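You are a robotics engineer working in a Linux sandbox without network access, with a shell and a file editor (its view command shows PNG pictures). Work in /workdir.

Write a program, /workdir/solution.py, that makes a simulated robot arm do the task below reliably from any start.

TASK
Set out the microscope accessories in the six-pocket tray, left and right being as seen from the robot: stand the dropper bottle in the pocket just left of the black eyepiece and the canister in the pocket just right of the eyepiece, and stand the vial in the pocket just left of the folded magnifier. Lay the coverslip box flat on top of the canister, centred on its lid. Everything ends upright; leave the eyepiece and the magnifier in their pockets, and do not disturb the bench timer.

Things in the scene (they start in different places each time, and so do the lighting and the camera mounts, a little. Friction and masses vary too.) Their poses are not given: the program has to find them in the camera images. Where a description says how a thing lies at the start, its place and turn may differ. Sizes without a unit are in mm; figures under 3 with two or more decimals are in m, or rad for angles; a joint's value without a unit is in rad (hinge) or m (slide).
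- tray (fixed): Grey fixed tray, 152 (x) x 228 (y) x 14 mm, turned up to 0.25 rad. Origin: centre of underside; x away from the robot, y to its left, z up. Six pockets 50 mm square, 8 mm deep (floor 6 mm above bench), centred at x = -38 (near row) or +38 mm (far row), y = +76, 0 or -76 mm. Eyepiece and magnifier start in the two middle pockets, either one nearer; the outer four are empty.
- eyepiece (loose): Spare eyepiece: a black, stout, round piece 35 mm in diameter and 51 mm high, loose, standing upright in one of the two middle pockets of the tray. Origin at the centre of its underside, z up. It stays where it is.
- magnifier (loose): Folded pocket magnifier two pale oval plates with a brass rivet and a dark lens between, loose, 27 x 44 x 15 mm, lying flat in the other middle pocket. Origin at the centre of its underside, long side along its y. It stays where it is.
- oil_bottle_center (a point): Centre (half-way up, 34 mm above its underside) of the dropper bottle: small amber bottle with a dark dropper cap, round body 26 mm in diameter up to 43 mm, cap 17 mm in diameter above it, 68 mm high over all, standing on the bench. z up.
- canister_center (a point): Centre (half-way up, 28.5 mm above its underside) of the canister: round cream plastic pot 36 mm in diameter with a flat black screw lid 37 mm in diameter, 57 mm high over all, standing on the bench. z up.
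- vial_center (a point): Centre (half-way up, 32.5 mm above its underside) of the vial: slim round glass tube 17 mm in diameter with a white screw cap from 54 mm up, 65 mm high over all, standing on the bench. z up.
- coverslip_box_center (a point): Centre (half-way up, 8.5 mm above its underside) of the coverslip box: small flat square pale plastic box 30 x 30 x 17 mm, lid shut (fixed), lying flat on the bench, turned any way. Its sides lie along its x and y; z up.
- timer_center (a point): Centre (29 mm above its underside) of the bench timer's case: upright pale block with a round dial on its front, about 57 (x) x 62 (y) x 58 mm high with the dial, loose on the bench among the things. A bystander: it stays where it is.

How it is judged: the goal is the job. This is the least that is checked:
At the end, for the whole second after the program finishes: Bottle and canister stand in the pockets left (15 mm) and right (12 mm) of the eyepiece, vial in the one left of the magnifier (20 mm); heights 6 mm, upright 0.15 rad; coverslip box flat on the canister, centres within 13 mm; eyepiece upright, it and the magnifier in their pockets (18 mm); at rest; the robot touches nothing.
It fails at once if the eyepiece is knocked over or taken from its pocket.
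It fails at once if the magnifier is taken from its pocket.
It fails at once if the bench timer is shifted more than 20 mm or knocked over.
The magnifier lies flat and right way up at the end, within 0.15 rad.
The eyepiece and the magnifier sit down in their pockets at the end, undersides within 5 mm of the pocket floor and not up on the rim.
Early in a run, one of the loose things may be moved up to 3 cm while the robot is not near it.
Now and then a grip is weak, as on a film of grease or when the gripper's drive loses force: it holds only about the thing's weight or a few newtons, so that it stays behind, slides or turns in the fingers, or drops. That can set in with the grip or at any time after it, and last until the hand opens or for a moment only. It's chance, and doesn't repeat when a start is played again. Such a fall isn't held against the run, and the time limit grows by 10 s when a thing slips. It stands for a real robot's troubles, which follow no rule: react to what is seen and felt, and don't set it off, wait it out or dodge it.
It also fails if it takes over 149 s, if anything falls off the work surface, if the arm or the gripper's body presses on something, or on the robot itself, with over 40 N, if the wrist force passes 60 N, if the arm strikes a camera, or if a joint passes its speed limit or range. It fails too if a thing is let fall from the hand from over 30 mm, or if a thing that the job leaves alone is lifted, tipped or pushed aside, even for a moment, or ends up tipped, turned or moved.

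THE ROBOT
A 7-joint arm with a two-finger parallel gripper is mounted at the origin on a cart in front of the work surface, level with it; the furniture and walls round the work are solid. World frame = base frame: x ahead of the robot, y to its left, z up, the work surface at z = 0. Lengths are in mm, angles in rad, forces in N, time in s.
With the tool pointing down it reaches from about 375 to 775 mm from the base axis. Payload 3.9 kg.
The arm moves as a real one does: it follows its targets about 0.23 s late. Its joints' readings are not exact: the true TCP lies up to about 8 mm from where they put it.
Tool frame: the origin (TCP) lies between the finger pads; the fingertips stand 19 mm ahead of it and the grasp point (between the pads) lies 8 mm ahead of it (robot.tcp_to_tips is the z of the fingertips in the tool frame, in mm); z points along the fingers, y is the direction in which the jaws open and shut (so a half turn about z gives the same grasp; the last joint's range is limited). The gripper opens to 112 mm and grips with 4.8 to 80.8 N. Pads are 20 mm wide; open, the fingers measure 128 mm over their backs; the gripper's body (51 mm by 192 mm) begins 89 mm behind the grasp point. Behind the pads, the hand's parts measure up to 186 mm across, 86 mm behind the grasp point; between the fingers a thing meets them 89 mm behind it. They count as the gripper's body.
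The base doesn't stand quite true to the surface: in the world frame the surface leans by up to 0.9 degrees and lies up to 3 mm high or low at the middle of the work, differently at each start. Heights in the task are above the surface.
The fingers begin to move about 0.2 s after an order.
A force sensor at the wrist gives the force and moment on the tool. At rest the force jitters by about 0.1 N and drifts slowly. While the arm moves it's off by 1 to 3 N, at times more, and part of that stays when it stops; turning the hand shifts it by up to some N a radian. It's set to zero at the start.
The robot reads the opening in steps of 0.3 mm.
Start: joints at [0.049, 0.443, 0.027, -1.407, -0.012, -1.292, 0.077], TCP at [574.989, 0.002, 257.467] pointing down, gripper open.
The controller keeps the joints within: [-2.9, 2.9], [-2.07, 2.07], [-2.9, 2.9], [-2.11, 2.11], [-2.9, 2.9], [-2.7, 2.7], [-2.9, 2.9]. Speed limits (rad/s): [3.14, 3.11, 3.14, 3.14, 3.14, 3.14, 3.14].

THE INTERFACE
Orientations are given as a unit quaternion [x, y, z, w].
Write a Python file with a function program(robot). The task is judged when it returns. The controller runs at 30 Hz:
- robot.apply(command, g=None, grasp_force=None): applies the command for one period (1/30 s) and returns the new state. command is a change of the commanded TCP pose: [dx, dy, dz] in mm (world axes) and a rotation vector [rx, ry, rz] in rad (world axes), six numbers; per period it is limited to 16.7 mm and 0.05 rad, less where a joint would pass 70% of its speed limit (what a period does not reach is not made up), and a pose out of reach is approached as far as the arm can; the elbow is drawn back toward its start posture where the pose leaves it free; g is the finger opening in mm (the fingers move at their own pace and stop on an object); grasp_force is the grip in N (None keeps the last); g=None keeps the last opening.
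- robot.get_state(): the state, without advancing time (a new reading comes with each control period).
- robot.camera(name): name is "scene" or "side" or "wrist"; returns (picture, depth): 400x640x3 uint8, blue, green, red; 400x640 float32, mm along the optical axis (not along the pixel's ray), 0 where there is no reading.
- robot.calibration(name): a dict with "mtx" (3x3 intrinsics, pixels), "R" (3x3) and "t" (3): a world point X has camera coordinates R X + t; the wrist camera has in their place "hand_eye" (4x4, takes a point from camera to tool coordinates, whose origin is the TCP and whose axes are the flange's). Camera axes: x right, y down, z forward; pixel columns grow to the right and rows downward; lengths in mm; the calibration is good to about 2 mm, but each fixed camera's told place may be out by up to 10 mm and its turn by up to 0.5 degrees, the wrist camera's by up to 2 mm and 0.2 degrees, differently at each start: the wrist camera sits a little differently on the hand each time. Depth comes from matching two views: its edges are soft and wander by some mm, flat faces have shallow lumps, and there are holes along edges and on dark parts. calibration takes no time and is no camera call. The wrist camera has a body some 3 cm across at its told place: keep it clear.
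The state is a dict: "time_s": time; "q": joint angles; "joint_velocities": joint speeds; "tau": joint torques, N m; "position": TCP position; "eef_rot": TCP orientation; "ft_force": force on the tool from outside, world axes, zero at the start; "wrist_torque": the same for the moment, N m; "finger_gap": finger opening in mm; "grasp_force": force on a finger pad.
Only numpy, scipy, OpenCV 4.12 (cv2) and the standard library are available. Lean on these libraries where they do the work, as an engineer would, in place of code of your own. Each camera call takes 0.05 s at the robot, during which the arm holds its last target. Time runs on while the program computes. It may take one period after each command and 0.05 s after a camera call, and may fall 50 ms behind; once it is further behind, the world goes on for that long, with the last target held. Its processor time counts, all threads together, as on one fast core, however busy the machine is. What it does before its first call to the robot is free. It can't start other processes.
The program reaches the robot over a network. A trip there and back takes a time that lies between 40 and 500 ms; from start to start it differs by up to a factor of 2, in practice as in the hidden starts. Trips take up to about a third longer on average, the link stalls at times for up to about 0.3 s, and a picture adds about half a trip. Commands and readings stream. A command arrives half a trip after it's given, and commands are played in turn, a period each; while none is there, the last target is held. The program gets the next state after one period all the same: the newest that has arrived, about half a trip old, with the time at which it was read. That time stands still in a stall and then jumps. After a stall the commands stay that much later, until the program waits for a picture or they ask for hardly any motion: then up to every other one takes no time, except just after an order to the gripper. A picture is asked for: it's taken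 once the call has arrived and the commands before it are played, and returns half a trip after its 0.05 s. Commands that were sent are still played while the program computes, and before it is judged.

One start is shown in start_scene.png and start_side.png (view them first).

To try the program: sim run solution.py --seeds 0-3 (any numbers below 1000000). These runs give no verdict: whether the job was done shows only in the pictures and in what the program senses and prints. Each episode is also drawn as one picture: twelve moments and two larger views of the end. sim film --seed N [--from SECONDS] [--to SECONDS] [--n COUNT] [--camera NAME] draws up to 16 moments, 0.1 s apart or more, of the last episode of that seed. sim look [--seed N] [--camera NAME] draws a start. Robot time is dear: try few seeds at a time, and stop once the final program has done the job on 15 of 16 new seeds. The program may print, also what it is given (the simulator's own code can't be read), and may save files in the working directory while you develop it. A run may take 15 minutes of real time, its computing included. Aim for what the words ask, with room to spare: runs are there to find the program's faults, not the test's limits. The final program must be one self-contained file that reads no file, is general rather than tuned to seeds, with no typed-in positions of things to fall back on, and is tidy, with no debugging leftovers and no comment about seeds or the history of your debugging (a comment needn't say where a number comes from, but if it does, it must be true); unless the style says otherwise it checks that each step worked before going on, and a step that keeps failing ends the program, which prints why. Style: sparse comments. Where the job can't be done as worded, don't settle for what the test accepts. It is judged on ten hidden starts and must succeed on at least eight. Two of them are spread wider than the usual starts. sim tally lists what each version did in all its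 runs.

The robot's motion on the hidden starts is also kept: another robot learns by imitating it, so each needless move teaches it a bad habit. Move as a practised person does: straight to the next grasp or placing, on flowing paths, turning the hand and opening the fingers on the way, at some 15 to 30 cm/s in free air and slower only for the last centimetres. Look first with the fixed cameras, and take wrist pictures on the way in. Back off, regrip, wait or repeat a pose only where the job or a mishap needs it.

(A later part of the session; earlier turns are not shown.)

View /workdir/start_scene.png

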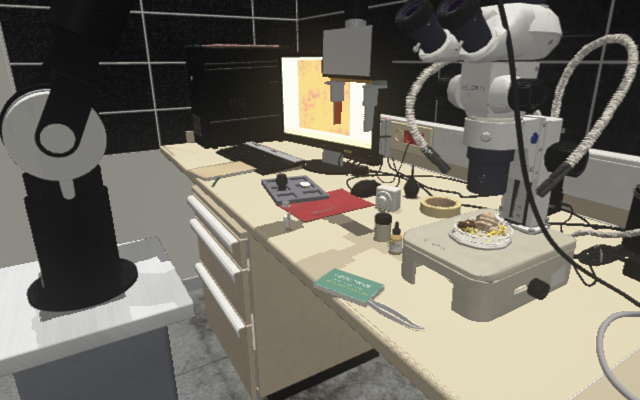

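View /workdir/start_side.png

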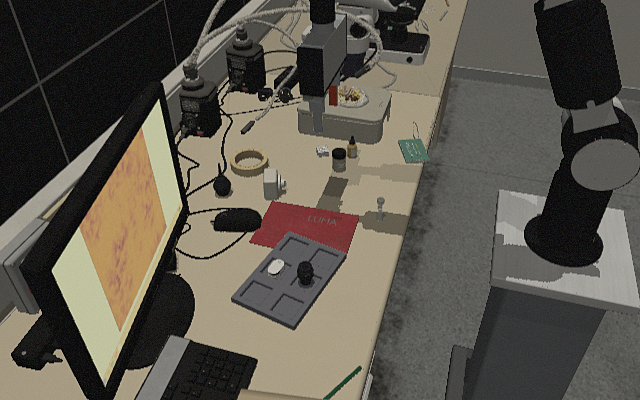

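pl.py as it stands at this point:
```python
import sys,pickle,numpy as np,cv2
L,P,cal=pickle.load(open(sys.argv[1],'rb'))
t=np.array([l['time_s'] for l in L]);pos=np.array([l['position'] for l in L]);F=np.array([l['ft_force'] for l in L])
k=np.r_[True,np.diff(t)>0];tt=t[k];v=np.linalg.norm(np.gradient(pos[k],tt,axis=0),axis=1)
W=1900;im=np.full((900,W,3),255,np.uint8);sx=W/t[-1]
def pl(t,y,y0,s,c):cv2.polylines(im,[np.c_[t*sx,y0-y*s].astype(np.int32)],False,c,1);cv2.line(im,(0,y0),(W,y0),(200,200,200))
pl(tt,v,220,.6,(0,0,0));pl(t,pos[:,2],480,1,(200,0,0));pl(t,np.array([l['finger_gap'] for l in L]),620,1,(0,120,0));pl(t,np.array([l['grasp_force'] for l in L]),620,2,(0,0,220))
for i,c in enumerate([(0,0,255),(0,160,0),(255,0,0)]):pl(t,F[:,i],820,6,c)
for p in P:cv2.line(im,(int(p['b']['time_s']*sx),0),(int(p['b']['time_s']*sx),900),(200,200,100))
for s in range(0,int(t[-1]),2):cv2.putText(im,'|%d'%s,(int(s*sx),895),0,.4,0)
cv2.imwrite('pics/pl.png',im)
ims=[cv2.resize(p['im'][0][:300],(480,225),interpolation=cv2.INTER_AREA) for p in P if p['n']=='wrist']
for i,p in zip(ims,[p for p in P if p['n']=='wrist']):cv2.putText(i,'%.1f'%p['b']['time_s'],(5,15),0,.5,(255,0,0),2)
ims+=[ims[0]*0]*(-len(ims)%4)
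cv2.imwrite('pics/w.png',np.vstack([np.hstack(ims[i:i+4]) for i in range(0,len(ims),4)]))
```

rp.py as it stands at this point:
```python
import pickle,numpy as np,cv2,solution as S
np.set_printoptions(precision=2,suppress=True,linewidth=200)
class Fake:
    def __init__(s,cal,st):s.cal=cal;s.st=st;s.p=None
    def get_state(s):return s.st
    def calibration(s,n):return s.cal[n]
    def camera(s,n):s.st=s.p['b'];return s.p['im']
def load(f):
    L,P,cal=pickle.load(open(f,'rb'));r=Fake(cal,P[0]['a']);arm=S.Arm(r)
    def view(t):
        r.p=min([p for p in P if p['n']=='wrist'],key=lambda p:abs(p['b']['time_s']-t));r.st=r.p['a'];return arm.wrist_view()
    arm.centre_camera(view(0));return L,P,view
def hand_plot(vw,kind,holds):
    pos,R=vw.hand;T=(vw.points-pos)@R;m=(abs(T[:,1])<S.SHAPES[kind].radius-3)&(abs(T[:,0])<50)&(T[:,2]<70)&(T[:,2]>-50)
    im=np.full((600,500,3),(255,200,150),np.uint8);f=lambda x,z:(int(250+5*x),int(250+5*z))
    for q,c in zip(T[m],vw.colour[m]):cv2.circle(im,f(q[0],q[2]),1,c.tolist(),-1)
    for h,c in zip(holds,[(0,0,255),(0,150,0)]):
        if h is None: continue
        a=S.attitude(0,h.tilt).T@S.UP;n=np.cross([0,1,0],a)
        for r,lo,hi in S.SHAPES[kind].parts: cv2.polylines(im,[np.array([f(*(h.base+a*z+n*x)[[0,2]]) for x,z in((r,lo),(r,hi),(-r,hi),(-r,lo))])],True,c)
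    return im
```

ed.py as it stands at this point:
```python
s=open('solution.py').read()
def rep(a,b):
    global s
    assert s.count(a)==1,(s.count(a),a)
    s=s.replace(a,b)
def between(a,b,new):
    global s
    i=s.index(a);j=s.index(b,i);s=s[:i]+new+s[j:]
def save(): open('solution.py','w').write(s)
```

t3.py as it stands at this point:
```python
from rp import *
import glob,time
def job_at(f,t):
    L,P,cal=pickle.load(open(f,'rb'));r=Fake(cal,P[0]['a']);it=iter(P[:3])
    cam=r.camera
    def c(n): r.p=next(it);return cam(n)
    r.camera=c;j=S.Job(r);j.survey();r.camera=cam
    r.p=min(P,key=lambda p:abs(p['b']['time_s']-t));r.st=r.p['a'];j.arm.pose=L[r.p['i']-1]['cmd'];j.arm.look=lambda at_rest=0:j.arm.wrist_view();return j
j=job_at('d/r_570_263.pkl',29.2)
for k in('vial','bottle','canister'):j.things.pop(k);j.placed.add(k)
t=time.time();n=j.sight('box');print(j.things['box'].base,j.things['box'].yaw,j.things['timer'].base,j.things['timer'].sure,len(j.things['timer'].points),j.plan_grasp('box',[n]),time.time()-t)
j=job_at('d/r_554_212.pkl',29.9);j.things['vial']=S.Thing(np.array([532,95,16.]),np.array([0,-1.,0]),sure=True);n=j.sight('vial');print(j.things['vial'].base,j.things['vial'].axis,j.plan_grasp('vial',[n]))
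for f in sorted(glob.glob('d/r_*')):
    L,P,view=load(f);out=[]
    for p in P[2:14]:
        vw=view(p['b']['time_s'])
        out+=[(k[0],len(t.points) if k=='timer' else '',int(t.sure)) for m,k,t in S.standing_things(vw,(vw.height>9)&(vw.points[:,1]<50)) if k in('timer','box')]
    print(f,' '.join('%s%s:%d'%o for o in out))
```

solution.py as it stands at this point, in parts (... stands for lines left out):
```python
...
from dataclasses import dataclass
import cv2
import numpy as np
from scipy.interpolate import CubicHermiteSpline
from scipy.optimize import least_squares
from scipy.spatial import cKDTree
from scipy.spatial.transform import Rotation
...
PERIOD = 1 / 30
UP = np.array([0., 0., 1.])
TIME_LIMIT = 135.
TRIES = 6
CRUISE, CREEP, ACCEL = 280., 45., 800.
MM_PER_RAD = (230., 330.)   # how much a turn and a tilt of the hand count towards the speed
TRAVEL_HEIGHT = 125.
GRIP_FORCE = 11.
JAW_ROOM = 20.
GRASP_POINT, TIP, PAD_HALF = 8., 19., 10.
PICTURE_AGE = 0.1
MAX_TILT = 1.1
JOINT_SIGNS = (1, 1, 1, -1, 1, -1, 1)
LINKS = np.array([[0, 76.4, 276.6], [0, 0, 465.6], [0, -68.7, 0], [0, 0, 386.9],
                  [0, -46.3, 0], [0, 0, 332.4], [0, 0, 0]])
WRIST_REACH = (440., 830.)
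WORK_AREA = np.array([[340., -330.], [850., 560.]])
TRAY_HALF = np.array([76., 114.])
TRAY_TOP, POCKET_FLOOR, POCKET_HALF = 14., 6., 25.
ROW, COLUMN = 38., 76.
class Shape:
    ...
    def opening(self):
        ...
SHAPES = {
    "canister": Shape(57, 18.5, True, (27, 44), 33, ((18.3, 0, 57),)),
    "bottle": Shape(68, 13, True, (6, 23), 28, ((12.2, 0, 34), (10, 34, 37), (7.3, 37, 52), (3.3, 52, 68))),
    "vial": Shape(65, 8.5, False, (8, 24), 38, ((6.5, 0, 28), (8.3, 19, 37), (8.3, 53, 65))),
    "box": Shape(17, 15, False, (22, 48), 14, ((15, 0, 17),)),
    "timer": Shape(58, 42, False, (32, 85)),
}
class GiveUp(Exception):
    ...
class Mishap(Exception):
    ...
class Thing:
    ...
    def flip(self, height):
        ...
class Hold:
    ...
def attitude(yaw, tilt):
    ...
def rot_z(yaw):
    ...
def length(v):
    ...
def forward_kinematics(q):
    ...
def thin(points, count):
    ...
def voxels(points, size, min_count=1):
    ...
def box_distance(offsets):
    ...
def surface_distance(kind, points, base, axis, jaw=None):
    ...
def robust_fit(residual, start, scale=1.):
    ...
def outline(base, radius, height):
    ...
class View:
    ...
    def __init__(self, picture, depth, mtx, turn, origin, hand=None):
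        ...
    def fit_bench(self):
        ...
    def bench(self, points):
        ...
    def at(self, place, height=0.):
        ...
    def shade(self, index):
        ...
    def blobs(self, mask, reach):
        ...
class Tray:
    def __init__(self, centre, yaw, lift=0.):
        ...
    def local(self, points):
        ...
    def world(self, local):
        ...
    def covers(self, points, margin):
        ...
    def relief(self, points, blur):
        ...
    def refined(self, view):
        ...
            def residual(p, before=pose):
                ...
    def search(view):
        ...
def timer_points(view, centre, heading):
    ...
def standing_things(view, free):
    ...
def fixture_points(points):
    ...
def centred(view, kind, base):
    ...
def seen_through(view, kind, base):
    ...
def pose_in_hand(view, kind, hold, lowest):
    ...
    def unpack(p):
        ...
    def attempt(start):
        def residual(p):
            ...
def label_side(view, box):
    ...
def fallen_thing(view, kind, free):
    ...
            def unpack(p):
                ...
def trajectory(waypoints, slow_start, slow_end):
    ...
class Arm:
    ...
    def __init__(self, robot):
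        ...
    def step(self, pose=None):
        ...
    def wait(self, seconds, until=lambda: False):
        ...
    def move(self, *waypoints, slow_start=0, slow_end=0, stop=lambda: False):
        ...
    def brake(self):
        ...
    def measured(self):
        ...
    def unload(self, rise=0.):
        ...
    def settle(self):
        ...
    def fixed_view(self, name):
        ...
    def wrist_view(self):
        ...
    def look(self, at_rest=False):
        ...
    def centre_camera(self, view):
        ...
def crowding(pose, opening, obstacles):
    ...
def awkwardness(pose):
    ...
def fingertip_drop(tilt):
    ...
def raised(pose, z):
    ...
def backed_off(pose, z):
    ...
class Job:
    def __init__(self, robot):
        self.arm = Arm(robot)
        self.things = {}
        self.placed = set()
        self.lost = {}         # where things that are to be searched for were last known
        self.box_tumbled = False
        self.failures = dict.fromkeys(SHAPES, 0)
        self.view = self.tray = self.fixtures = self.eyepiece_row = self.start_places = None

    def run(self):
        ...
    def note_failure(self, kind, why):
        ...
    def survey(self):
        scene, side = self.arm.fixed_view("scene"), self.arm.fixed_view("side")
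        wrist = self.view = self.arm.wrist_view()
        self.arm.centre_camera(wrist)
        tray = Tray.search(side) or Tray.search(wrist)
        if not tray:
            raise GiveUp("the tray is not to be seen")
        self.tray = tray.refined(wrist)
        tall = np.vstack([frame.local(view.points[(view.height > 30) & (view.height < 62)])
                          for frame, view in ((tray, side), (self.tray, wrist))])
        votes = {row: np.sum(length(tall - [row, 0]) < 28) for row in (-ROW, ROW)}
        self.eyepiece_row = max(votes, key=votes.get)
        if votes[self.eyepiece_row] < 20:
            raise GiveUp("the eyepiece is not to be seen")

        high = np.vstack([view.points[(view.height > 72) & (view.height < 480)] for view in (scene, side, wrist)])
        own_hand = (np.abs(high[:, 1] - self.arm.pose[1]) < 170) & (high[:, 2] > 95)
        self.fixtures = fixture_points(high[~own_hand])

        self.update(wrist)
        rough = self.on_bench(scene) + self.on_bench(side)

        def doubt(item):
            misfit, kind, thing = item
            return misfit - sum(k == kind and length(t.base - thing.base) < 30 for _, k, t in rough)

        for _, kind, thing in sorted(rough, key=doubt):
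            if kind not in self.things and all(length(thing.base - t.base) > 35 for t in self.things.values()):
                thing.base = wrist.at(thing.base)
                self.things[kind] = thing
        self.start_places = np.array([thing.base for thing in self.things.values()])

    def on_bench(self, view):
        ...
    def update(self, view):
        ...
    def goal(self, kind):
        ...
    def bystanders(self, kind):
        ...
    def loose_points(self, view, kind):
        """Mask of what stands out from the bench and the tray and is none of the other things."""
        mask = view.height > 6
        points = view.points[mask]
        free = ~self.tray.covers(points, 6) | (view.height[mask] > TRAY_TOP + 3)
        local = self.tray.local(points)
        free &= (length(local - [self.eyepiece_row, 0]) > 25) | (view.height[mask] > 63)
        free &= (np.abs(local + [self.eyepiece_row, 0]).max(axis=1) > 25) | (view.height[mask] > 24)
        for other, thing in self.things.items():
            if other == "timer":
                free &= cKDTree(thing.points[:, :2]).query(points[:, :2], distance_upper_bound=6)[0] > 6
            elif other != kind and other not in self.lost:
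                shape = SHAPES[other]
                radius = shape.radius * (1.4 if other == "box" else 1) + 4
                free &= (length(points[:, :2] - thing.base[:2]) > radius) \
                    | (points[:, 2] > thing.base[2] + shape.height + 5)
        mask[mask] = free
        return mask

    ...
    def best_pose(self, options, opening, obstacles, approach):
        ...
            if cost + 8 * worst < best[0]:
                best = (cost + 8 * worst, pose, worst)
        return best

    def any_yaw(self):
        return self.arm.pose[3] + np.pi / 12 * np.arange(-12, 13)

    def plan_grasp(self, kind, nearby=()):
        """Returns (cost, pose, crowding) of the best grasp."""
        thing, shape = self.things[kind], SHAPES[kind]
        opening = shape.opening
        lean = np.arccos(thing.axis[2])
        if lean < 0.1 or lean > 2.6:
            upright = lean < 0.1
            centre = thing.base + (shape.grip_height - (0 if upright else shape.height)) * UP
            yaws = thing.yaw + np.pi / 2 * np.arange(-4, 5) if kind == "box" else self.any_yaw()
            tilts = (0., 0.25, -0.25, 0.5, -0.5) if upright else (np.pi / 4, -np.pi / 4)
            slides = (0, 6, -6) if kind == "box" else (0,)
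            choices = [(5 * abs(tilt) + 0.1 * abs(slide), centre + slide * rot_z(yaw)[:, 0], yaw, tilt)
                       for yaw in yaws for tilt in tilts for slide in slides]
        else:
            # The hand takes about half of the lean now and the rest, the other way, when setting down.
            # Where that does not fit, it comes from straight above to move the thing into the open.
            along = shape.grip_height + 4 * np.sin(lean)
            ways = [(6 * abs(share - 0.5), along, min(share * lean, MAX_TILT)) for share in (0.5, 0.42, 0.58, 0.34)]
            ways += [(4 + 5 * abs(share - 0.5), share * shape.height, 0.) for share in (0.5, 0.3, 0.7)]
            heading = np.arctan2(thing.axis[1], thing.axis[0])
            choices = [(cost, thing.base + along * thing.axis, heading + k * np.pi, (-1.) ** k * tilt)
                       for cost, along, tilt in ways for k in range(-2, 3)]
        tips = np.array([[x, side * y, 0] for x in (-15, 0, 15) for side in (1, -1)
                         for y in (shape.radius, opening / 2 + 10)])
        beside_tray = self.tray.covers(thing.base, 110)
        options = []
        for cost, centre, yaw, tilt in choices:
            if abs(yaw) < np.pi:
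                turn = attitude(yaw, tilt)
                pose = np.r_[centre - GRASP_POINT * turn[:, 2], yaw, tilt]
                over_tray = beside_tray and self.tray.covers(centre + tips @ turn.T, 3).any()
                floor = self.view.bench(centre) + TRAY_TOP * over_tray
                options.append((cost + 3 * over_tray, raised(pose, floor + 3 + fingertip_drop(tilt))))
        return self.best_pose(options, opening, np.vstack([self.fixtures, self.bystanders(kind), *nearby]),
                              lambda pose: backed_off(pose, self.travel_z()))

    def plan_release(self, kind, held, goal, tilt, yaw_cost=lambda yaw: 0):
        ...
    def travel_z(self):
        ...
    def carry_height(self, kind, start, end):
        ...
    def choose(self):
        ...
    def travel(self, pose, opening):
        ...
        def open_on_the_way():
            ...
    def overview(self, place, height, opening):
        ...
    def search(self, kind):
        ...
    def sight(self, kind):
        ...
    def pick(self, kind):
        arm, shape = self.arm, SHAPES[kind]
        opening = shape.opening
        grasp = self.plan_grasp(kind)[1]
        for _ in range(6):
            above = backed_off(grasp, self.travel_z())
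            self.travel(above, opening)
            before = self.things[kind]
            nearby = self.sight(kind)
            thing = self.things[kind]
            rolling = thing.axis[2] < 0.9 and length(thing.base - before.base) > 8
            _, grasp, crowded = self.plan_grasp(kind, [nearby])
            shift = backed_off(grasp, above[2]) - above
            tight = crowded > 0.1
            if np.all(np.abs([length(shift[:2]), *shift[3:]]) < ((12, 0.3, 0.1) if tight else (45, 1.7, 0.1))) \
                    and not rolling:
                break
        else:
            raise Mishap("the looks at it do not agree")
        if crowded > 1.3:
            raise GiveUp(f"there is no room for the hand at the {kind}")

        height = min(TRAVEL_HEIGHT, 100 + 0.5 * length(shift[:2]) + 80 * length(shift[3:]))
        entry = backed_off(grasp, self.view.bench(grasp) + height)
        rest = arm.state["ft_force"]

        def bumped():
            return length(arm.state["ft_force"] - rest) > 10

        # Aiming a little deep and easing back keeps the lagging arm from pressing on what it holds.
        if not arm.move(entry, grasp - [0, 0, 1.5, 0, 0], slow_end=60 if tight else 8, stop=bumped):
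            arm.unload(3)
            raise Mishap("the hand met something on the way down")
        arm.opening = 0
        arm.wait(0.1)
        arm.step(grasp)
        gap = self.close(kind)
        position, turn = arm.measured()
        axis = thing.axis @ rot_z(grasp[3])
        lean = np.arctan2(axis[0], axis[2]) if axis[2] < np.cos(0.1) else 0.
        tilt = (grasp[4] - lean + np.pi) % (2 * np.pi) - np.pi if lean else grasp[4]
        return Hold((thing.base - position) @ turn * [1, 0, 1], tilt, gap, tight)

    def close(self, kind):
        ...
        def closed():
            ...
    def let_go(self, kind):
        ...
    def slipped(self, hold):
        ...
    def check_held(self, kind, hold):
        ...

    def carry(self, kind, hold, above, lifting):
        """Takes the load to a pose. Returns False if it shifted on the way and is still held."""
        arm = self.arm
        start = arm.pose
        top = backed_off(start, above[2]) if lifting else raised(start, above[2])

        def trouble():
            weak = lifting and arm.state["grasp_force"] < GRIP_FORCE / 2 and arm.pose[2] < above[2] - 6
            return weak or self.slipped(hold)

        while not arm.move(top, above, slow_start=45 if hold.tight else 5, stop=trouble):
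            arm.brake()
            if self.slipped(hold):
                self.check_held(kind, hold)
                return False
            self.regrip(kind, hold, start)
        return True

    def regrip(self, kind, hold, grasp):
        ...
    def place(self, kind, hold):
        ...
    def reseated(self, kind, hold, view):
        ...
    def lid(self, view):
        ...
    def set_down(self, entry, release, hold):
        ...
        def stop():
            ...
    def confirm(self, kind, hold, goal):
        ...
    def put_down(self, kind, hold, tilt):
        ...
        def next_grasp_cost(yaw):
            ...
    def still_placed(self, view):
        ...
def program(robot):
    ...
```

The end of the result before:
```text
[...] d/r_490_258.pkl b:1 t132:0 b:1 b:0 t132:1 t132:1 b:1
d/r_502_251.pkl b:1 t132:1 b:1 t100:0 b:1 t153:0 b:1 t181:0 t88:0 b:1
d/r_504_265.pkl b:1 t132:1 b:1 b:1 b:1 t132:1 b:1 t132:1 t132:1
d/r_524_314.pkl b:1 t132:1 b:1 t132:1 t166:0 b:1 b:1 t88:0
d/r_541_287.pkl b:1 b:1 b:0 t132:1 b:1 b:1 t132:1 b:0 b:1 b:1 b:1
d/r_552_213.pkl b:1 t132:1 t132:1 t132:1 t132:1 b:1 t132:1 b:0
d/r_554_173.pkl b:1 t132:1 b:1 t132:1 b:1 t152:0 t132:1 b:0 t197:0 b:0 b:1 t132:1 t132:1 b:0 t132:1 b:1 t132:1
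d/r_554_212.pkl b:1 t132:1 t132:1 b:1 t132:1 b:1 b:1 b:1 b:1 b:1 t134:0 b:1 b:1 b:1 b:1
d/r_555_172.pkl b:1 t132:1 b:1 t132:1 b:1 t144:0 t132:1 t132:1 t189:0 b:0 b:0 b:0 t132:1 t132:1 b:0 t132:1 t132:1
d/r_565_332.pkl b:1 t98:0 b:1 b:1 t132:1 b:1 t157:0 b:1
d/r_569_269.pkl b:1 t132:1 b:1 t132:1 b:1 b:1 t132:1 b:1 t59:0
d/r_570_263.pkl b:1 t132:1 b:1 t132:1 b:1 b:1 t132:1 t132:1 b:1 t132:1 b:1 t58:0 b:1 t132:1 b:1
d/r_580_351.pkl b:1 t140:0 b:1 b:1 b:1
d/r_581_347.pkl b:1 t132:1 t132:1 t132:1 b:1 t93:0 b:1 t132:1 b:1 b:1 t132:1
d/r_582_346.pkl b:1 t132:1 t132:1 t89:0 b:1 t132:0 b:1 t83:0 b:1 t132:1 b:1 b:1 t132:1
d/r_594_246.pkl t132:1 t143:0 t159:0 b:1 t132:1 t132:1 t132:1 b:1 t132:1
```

```bash
cd /workdir; (cat solution.py rec_tail.py hook.py; echo 'DROP=("vial","box")') > dev.py; cat solution.py rec_tail.py > dev2.py
sim run dev.py --seeds 9-10 | grep -v -E 'pose_in_hand| lid '; sim run dev2.py --seeds 13-14; python3 pl.py d/r_570_263.pkl
```

```text
seed 9: ran (82.03 s, 1.7 s of it while the program computed)
  peaks (forces smoothed over 0.04 s; joint_speed as a share of its limit): {'wrist_N': 22.07, 'joint_speed': 0.49}
  printed:
        2.22 sight ('bottle', array([ 537.61, -115.9 ,    7.06]), array([0., 0., 1.]))
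        3.58 pick ('bottle', array([ 537.61, -115.9 ,   43.06,    0.  ,    0.  ]), array([-0.29, -0.  , 37.09]), 0.0, 25.7)
        7.48 set_down (True, array([503.55, 245.04,  47.28,   0.  ,   0.  ]), array([ 0.71, -0.1 ,  1.44]), array([551.12, 174.82]), 0.135, 0.1)
        10.2 sight ('canister', array([543.51, -30.75,   4.97]), array([0., 0., 1.]))
        11.56 pick ('canister', array([543.51, -30.75,  45.97,   0.  ,   0.  ]), array([-0.57, -0.  , 41.88]), 0.0, 36.6)
        14.6 set_down (True, array([526.41,  91.47,  52.42,   0.  ,   0.  ]), array([ 0.41,  0.85, -0.1 ]), array([553.11, 171.95]), 0.137, 0.1)
        17.97 sight ('vial', array([ 480.88, -192.06,    6.37]), array([0., 0., 1.]))
        19.3 pick ('vial', array([ 480.88, -192.06,   52.37,    1.57,    0.  ]), array([-0.16,  0.  , 46.67]), 0.0, 16.5)
    DROP vial 20.3333
    21.0 s, vial: it slipped out of the fingers
        22.56 fallen_thing (array([531.19,  -9.71,  14.3 ]), array([ 0.3 ,  0.95, -0.  ]))
        24.24 fallen_thing (array([529.77, -11.38,  14.26]), array([ 0.3 ,  0.95, -0.01]))
        24.24 sight ('vial', array([529.77, -11.38,  14.26]), array([ 0.3 ,  0.95, -0.01]))
        25.71 pick ('vial', array([539.59,  19.6 ,  26.55,   1.26,   0.  ]), array([-32.51,  -0.  ,  13.22]), -1.59, 16.5)
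        29.48 set_down (True, array([548.55, -81.43,  26.5 ,   2.05,  -0.01]), array([ 0.67, -0.1 ,  1.45]), array([553.53, 171.33]), 0.134, 0.2)
    29.9 s, vial: it had to be laid on its side to be taken afresh
        31.73 fallen_thing (array([ 566.19, -110.18,   14.31]), array([-0.47,  0.88, -0.02]))
        34.12 fallen_thing (array([ 561.1 , -105.17,    9.93]), array([-0.46,  0.89,  0.  ]))
        34.12 sight ('vial', array([ 561.1 , -105.17,    9.93]), array([-0.46,  0.89,  0.  ]))
        35.18 fallen_thing (array([ 560.74, -105.28,    9.9 ]), array([-0.45,  0.89, -0.  ]))
        35.18 sight ('vial', array([ 560.74, -105.28,    9.9 ]), array([-0.45,  0.89, -0.  ]))
        36.72 pick ('vial', array([539.4 , -63.5 ,  25.01,   2.04,   0.66]), array([-26.54,   0.  ,  40.74]), -0.91, 16.3)
        43.36 set_down (True, array([589.44, 236.74,  56.83,   2.04,  -0.91]), array([ 0.23, -0.11, -0.36]), array([554.14, 170.5 ]), 0.125, 0.3)
        47.08 sight ('box', array([ 611.03, -180.11,    5.48]), array([0., 0., 1.]))
        48.28 sight ('box', array([ 611.62, -179.71,    3.97]), array([0., 0., 1.]))
        49.74 pick ('box', array([ 612.86, -178.17,   27.85,    0.89,    0.25]), array([ 3.88, -0.  , 23.75]), 0.25, 30.4)
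    DROP box 50.9083
    51.6 s, box: it slipped out of the fingers
        55.33 sight ('box', array([612.74,  41.4 ,  19.93]), array([-0., -0., -1.]))
        57.27 sight ('box', array([610.24,  44.17,  15.41]), array([-0., -0., -1.]))
        60.08 pick ('box', array([609.06,  55.77,  21.99,   1.67,   0.79]), array([-3.05, -0.  , 12.98]), -2.36, 30.4)
        64.92 set_down (False, array([ 525.14, -121.86,   22.98,    0.62,   -0.79]), array([0.85, 1.15, 9.25]), array([549.2 , 175.54]), 0.139, 0.1)
    65.3 s, box: it had to be laid on its side to be taken afresh
        67.56 fallen_thing (array([ 537.65, -110.54,   20.39]), array([0.79, 0.61, 0.04]))
        69.76 fallen_thing (array([ 534.99, -108.1 ,   16.22]), array([ 0.81,  0.59, -0.01]))
        69.76 sight ('box', array([ 534.99, -108.1 ,   16.22]), array([ 0.81,  0.59, -0.01]))
        71.42 pick ('box', array([553.49, -94.54,  24.97,   0.63,   0.67]), array([-12.23,  -0.  ,  21.54]), -0.92, 30.4)
        77.72 set_down (True, array([522.88,  75.22,  86.63,   1.16,  -0.92]), array([0.55, 1.27, 1.71]), array([553.24, 162.21]), 0.127, 0.2)
    Done 80.4583
    /workdir/d/r_553_174.pkl
seed 10: ran (28.25 s, 1.48 s of it while the program computed)
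  peaks (forces smoothed over 0.04 s; joint_speed as a share of its limit): {'wrist_N': 2.26, 'joint_speed': 0.26}
  printed:
        2.69 sight ('vial', array([585.61, -74.67,   4.34]), array([0., 0., 1.]))
        4.02 pick ('vial', array([585.61, -74.67,  50.34,   0.  ,   0.  ]), array([-0.54, -0.  , 46.85]), 0.0, 16.5)
    DROP vial 5.1917
    6.0 s, vial: it slipped out of the fingers
        7.63 fallen_thing (array([560.43, 518.15,  18.32]), array([ 0.98, -0.21, -0.01]))
        10.12 fallen_thing None
    10.1 s, vial: it is not where it was last seen
        11.47 fallen_thing None
        12.72 fallen_thing None
        13.64 fallen_thing None
        14.96 fallen_thing None
        16.17 fallen_thing (array([381.53, 498.51,  20.29]), array([ 0.46,  0.89, -0.06]))
        19.83 fallen_thing None
    19.8 s, vial: it is not where it was last seen
        21.08 fallen_thing None
        22.48 fallen_thing None
        23.84 fallen_thing None
        25.25 fallen_thing None
        26.82 fallen_thing None
    Stopped the vial is nowhere to be seen
    /workdir/d/r_550_213.pkl
seed 9 drawn, picture: /workdir/pics/film_29_9.png
seed 10 drawn, picture: /workdir/pics/film_29_10.png
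2 run
seed 13: ran (55.48 s, 1.28 s of it while the program computed)
  peaks (forces smoothed over 0.04 s; joint_speed as a share of its limit): {'wrist_N': 8.42, 'joint_speed': 0.43}
  printed:
        1.85 sight ('bottle', array([512.55,  25.  ,   6.9 ]), array([0., 0., 1.]))
        3.25 pick ('bottle', array([512.55,  25.  ,  42.9 ,   0.  ,   0.  ]), array([-0.41, -0.  , 36.95]), 0.0, 25.7)
        5.55 pose_in_hand (array([-0.64,  0.  , 37.92]), 0.028)
        7.14 set_down (True, array([614.28, 333.95,  50.62,   0.  ,   0.  ]), array([ 0.63, -0.02,  0.81]), array([567.04, 263.05]), -0.12, 0.1)
        7.83 pose_in_hand (array([-0.97,  0.  , 38.02]), 0.02)
        10.66 sight ('vial', array([ 477.25, -143.3 ,    5.47]), array([0., 0., 1.]))
        12.09 pick ('vial', array([ 477.25, -143.3 ,   51.47,   -0.26,    0.  ]), array([-0.53,  0.  , 46.79]), 0.0, 16.8)
        14.98 pose_in_hand (array([ 1.28,  0.  , 47.12]), 0.029)
        16.58 set_down (True, array([538.99, 342.43,  60.65,  -0.26,   0.  ]), array([ 0.54, -0.1 , -0.02]), array([566.79, 262.45]), -0.124, 0.1)
        17.26 pose_in_hand (array([ 0.74,  0.  , 47.14]), 0.013)
        20.08 sight ('canister', array([ 630.31, -129.51,    5.41]), array([0., 0., 1.]))
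        21.87 pick ('canister', array([ 630.31, -129.51,   46.41,   -0.52,    0.  ]), array([-0.  ,  0.  , 41.46]), 0.0, 36.6)
        24.3 pose_in_hand (array([ 0.41,  0.  , 41.34]), 0.004)
        26.59 set_down (True, array([598.  , 181.32,  54.15,  -0.52,   0.  ]), array([ 0.73, -0.34, -1.56]), array([569.37, 261.32]), -0.12, 0.2)
        27.32 pose_in_hand (array([ 0.94,  0.  , 39.9 ]), -0.005)
        29.33 sight ('box', array([585.2 , -14.62,   5.61]), array([0., 0., 1.]))
        31.55 sight ('box', array([582.51,  -9.75,   2.56]), array([0., 0., 1.]))
        32.58 sight ('box', array([583.65, -11.7 ,   4.63]), array([0., 0., 1.]))
        34.86 sight ('box', array([585.43, -14.98,   5.42]), array([0., 0., 1.]))
        36.99 sight ('box', array([584.39, -12.32,   4.2 ]), array([0., 0., 1.]))
        38.03 sight ('box', array([583.71, -10.34,   2.04]), array([0., 0., 1.]))
    38.0 s, box: the looks at it do not agree
        40.12 sight ('box', array([582.43,  -9.78,   1.95]), array([0., 0., 1.]))
        41.88 sight ('box', array([584.19, -11.44,   3.93]), array([0., 0., 1.]))
        43.52 sight ('box', array([582.91,  -9.8 ,   2.15]), array([0., 0., 1.]))
        45.1 sight ('box', array([583.8 , -11.24,   4.24]), array([0., 0., 1.]))
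        47.52 pick ('box', array([581.98,  -3.47,  28.2 ,  -1.34,  -0.25]), array([ 2.59,  0.  , 25.46]), -0.25, 30.4)
        50.15 pose_in_hand (array([ 2.73,  0.  , 26.02]), -0.272)
        50.23 lid [ 1.31  0.03 -0.5 ]
        51.85 set_down (True, array([594.86, 191.81,  91.82,  -1.34,  -0.25]), array([ 0.46, -0.15,  0.16]), array([567.37, 263.37]), -0.126, 0.1)
        52.42 pose_in_hand (array([ 2.65,  0.  , 25.92]), -0.263)
    Done 53.9917
    /workdir/d/r_568_264.pkl
seed 14: ran (39.18 s, 1.0 s of it while the program computed)
  peaks (forces smoothed over 0.04 s; joint_speed as a share of its limit): {'wrist_N': 23.65, 'joint_speed': 0.24}
  printed:
        2.32 sight ('bottle', array([612.16, -12.98,   7.67]), array([0., 0., 1.]))
        3.72 pick ('bottle', array([612.16, -12.98,  43.67,   0.  ,   0.  ]), array([-0.56, -0.  , 36.85]), 0.0, 25.7)
        6.04 pose_in_hand (array([ 0.04,  0.  , 38.12]), 0.012)
    6.0 s, bottle: the grip went weak
        9.21 pose_in_hand (array([ 0.6,  0. , 37.7]), 0.012)
        10.88 set_down (True, array([452.99, 374.97,  46.97,   0.  ,   0.  ]), array([ 0.53, -0.08, -0.01]), array([502.97, 306.66]), 0.173, 0.1)
        11.43 pose_in_hand (array([ 0.68,  0.  , 37.53]), 0.004)
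        13.98 sight ('vial', array([702.86,  32.83,   7.97]), array([0., 0., 1.]))
        15.32 pick ('vial', array([702.86,  32.83,  53.97,   0.  ,   0.  ]), array([-0.46,  0.  , 46.61]), 0.0, 16.8)
        17.73 pose_in_hand (array([ 1.59,  0.  , 47.34]), 0.033)
        19.77 set_down (True, array([525.11, 388.65,  57.98,   0.  ,   0.  ]), array([ 0.88, -0.42, -0.9 ]), array([502.63, 307.16]), 0.176, 0.0)
        20.32 pose_in_hand (array([ 1.72,  0.  , 47.19]), 0.022)
        22.45 sight ('canister', array([424.61, 122.37,   2.98]), array([0., 0., 1.]))
        23.47 sight ('canister', array([423.52, 121.22,   3.73]), array([0., 0., 1.]))
        24.8 pick ('canister', array([423.52, 121.22,  44.73,   0.  ,   0.  ]), array([-0.34,  0.  , 41.97]), 0.0, 36.6)
        26.23 pose_in_hand (array([-0.29,  0.  , 42.92]), 0.012)
        27.82 set_down (True, array([480.34, 224.59,  52.33,   0.  ,   0.  ]), array([ 0.38,  0.19, -0.23]), array([504.33, 306.01]), 0.173, 0.1)
        28.38 pose_in_hand (array([-0.26,  0.  , 42.75]), 0.012)
        30.68 sight ('box', array([687.71, -48.86,   8.22]), array([0., 0., 1.]))
        32.08 pick ('box', array([687.71, -48.86,  30.22,   0.41,   0.  ]), array([-0.56, -0.  , 23.11]), 0.0, 30.4)
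        34.48 pose_in_hand (array([-1.73,  0.  , 24.42]), 0.026)
        34.48 lid [ 0.14  0.49 -0.58]
        35.84 set_down (True, array([479.94, 225.82,  89.98,   0.41,   0.  ]), array([0.8, 0.1, 0.5]), array([503.45, 306.57]), 0.175, 0.2)
        36.39 pose_in_hand (array([-1.29,  0.  , 24.48]), 0.021)
    Done 37.7
    /workdir/d/r_504_307.pkl
seed 13 drawn, picture: /workdir/pics/film_31_13.png
seed 14 drawn, picture: /workdir/pics/film_31_14.png
2 run
```

```bash
cd /workdir; python3 - <<'E'
from rp import *
L,P,view=load('d/r_550_213.pkl');ims=[p['im'][0][:300] for p in P[4:7]]
L,P,view=load('d/r_504_307.pkl');ims+=[min(P[2:],key=lambda p:abs(p['b']['time_s']-t))['im'][0][:300] for t in(0,22.4,23.4)]
print([ (l['time_s'],l['cmd']) for l in L if 22.1<l['time_s']<22.3][:1],[(round(l['time_s'],1),round(l['grasp_force'],1),round(l['position'][2])) for l in L[::4] if 3.6<l['time_s']<6.2])
e=[cv2.resize(cv2.imread('pics/film_%s.png'%n)[675:],(960,360)) for n in('29_10','29_9')]
cv2.imwrite('pics/h.png',np.vstack([np.hstack(ims[:3]),np.hstack(ims[3:]),np.hstack(e)]))
E
```

View /workdir/pics/h.png

```text
[(22.1333, array([432.53, 115.55, 129.58,   0.  ,   0.25]))] [(3.7, 11.0, 45), (3.9, 11.0, 45), (4.0, 11.0, 45), (4.1, 11.0, 45), (4.2, 7.2, 58), (4.4, 11.0, 85), (4.5, 11.0, 115), (4.7, 11.0, 134), (4.8, 11.0, 139), (4.9, 11.0, 134), (5.0, 11.0, 108), (5.2, 11.0, 83), (5.3, 11.0, 65), (5.4, 11.0, 53), (5.6, 11.0, 50), (5.7, 11.0, 49), (5.8, 0.0, 46), (6.1, 0.0, 44)]
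```

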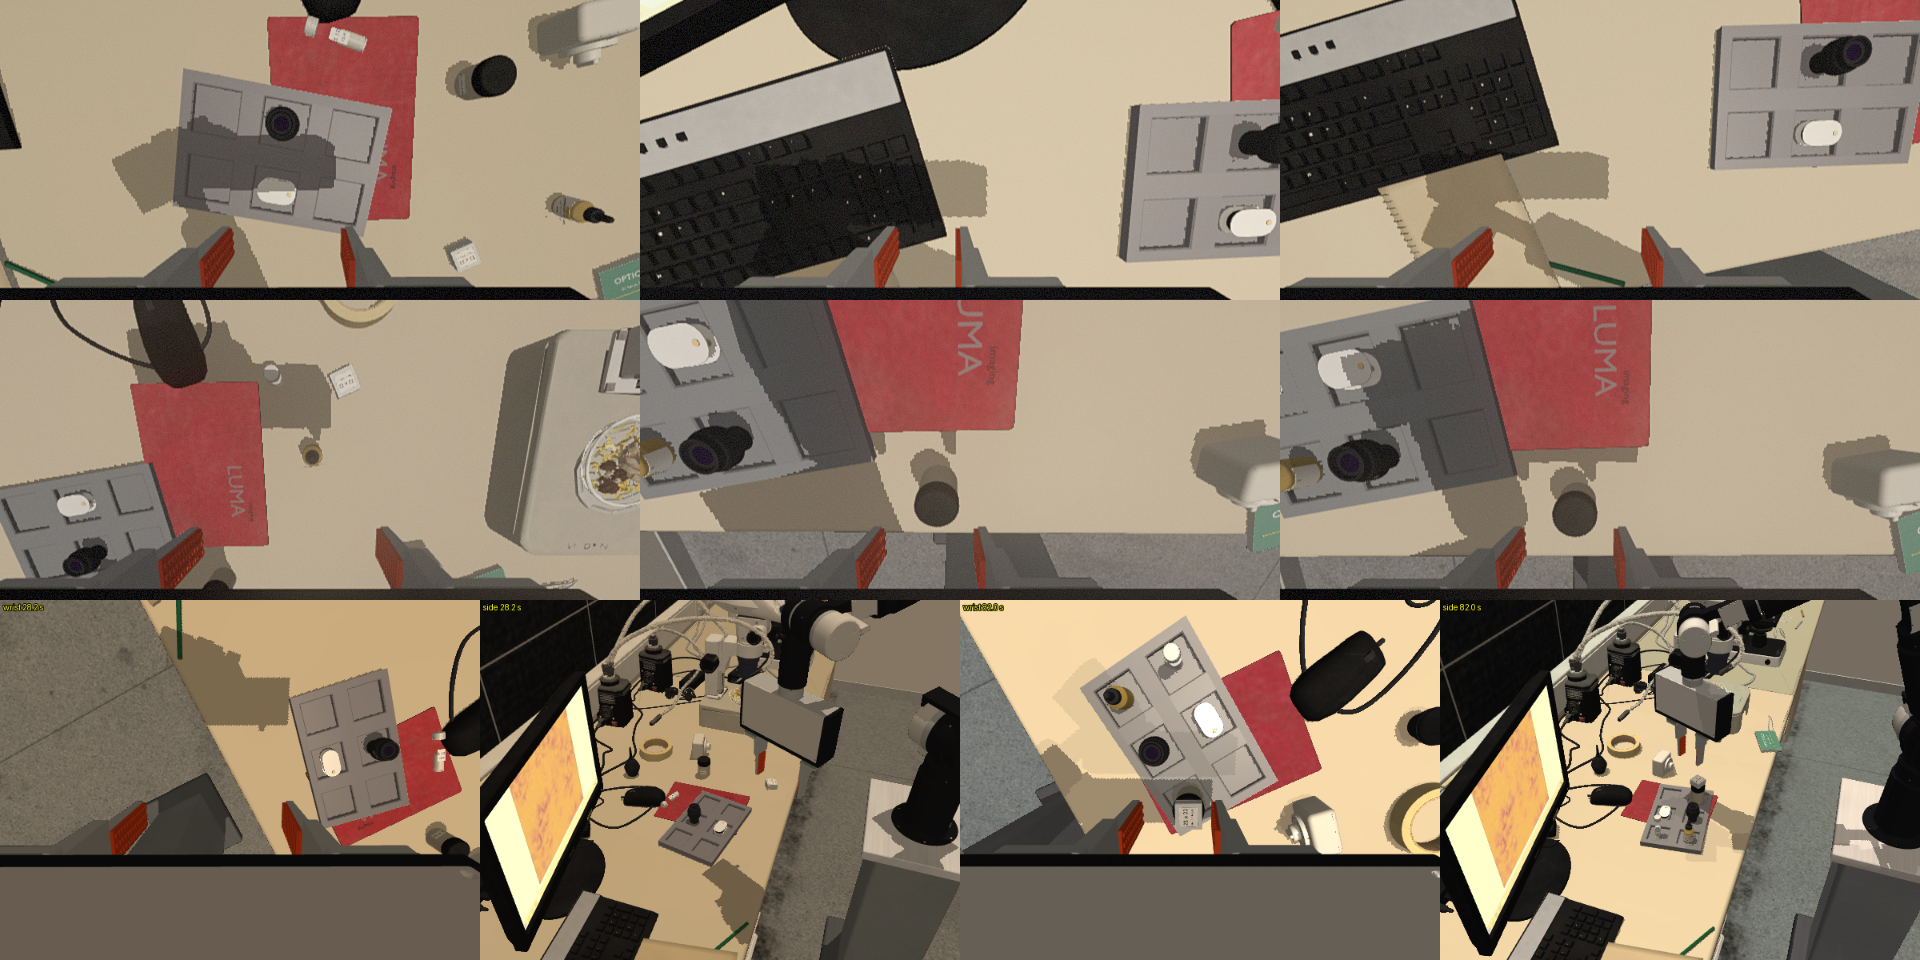

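```bash
cd /workdir; python3 - <<'E'
from ed import *
rep("""        self.start_places = np.array([thing.base for thing in self.things.values()])
""","""        if not self.things:
            raise GiveUp("none of the things is to be seen")
        self.start_places = np.array([thing.base for thing in self.things.values()])
        clutter = voxels(wrist.points[wrist.height > 6], 4)
        apart = cKDTree(self.start_places[:, :2]).query(clutter[:, :2])[0] > 55
        self.clutter = cKDTree(clutter[apart & ~self.tray.covers(clutter, 10)])
""")
rep("self.view = self.tray = self.fixtures = self.eyepiece_row = self.start_places = None","self.view = self.tray = self.eyepiece_row = None\n        self.fixtures = self.clutter = self.start_places = None")
rep("""        local = self.tray.local(points)
        free &=""","""        free &= self.clutter.query(points, distance_upper_bound=6)[0] > 6
        if not SHAPES[kind].dark_top:
            free &= view.shade(mask) > 0.35
        local = self.tray.local(points)
        free &=""")
rep('''    def plan_grasp(self, kind, nearby=()):
        """Returns (cost, pose, crowding) of the best grasp."""''','''    def plan_grasp(self, kind, nearby=(), loyalty=0.):
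        """Returns (cost, pose, crowding) of the best grasp. Loyalty is the cost of turning the hand anew."""''')
rep("""                options.append((cost + 3 * over_tray, raised""","""                turned = abs(yaw - self.arm.pose[3]) > 0.2 or abs(tilt - self.arm.pose[4]) > 0.1
                cost += 3 * over_tray + loyalty * turned
                options.append((cost, raised""")
rep("""        for _ in range(6):
            above""","""        for loyalty in (1.5, 4, 6, 8, 8):
            above""")
rep("self.plan_grasp(kind, [nearby])","self.plan_grasp(kind, [nearby], loyalty)")
between("        def trouble():","        while not arm.move(top",'''        grips = []

        def trouble():
            grips.append(arm.state["grasp_force"])
            weak = len(grips) > 3 and max(grips[-3:]) < GRIP_FORCE / 2
            return (weak and lifting and arm.pose[2] < above[2] - 6) or self.slipped(hold)

''')
save()
E
cat >> t3.py <<'E'
j=job_at('d/r_550_213.pkl',7.6);j.things.pop('vial');j.lost['vial']=0;vw=j.arm.look();j.view=vw;r=S.fallen_thing(vw,'vial',j.loose_points(vw,'vial'));print(r and (r.base,r.axis))
L,P,view=load('d/r_553_174.pkl')
for l in L:
    if 64.5<l['time_s']<65.1: print(round(l['time_s'],2),l['cmd'],l['position'],l['ft_force'],round(l['finger_gap'],1),round(l['grasp_force'],1))
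E
sed -i '/^for f in sorted/,/print(f,/d; /r_570_263/,/^t=time/d' t3.py; OMP_NUM_THREADS=1 python3 t3.py
```

```text
[534.3   90.61  17.52] [ 0.05 -1.   -0.01] (np.float64(1.5247016745215154), array([536.58,  44.57,  29.92,  -1.52,   0.54]), np.float64(0.0694309092122847))
(array([671.09, 120.69,  17.42]), array([0.29, 0.96, 0.01]))
64.52 [ 525.14 -121.86   32.22    0.62   -0.79] [ 526.42 -121.75   81.63] [-0.91 -0.33 -0.92] 30.4 11.0
64.55 [ 525.14 -121.86   30.74    0.62   -0.79] [ 526.31 -121.72   74.65] [-0.65 -0.22 -0.35] 30.4 11.0
64.59 [ 525.14 -121.86   29.25    0.62   -0.79] [ 526.14 -121.66   66.47] [ 0.75  0.24 -0.56] 30.4 11.0
64.62 [ 525.14 -121.86   27.76    0.62   -0.79] [ 526.03 -121.63   61.91] [-0.17  0.05 -0.8 ] 30.4 11.0
64.66 [ 525.14 -121.86   26.28    0.62   -0.79] [ 525.82 -121.55   54.99] [-0.51 -0.14 -0.87] 30.4 11.0
64.68 [ 525.14 -121.86   24.81    0.62   -0.79] [ 525.68 -121.51   51.3 ] [-0.2  -0.08 -1.13] 30.4 11.0
64.72 [ 525.14 -121.86   23.74    0.62   -0.79] [ 525.52 -121.44   46.95] [-0.99 -0.17 -0.79] 30.4 11.0
64.75 [ 525.14 -121.86   23.28    0.62   -0.79] [ 525.38 -121.39   43.22] [-0.53 -0.   -0.17] 30.4 11.0
64.78 [ 525.14 -121.86   23.2     0.62   -0.79] [ 525.3  -121.37   40.04] [-0.24 -0.47 -0.41] 30.4 11.0
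64.83 [ 525.14 -121.86   23.12    0.62   -0.79] [ 525.25 -121.39   36.69] [-0.31 -0.13 -0.25] 30.4 11.0
64.85 [ 525.14 -121.86   23.04    0.62   -0.79] [ 525.26 -121.45   34.94] [-0.28 -0.19  0.07] 30.4 11.0
64.89 [ 525.14 -121.86   22.96    0.62   -0.79] [ 525.65 -120.92   33.05] [-3.27  1.19 17.65] 30.4 11.0
64.92 [ 525.14 -121.86   33.05    0.62   -0.79] [ 525.99 -120.72   32.24] [-4.87 -1.75 20.28] 30.4 11.1
64.96 [ 525.14 -121.86   33.05    0.62   -0.79] [ 526.35 -120.47   31.07] [-4.69 -2.09 20.62] 30.4 11.1
64.99 [ 525.14 -121.86   33.05    0.62   -0.79] [ 526.43 -120.39   30.2 ] [-4.23 -2.59 20.26] 30.4 11.1
65.02 [ 525.14 -121.86   33.05    0.62   -0.79] [ 526.44 -120.36   29.62] [-4.29 -3.23 20.68] 30.4 11.1
65.05 [ 525.14 -121.86   33.05    0.62   -0.79] [ 526.47 -120.32   28.97] [-3.63 -3.64 20.29] 30.4 11.1
65.08 [ 525.14 -121.86   33.05    0.62   -0.79] [ 526.5  -120.24   28.62] [-3.02 -4.23 21.24] 30.4 11.1
```

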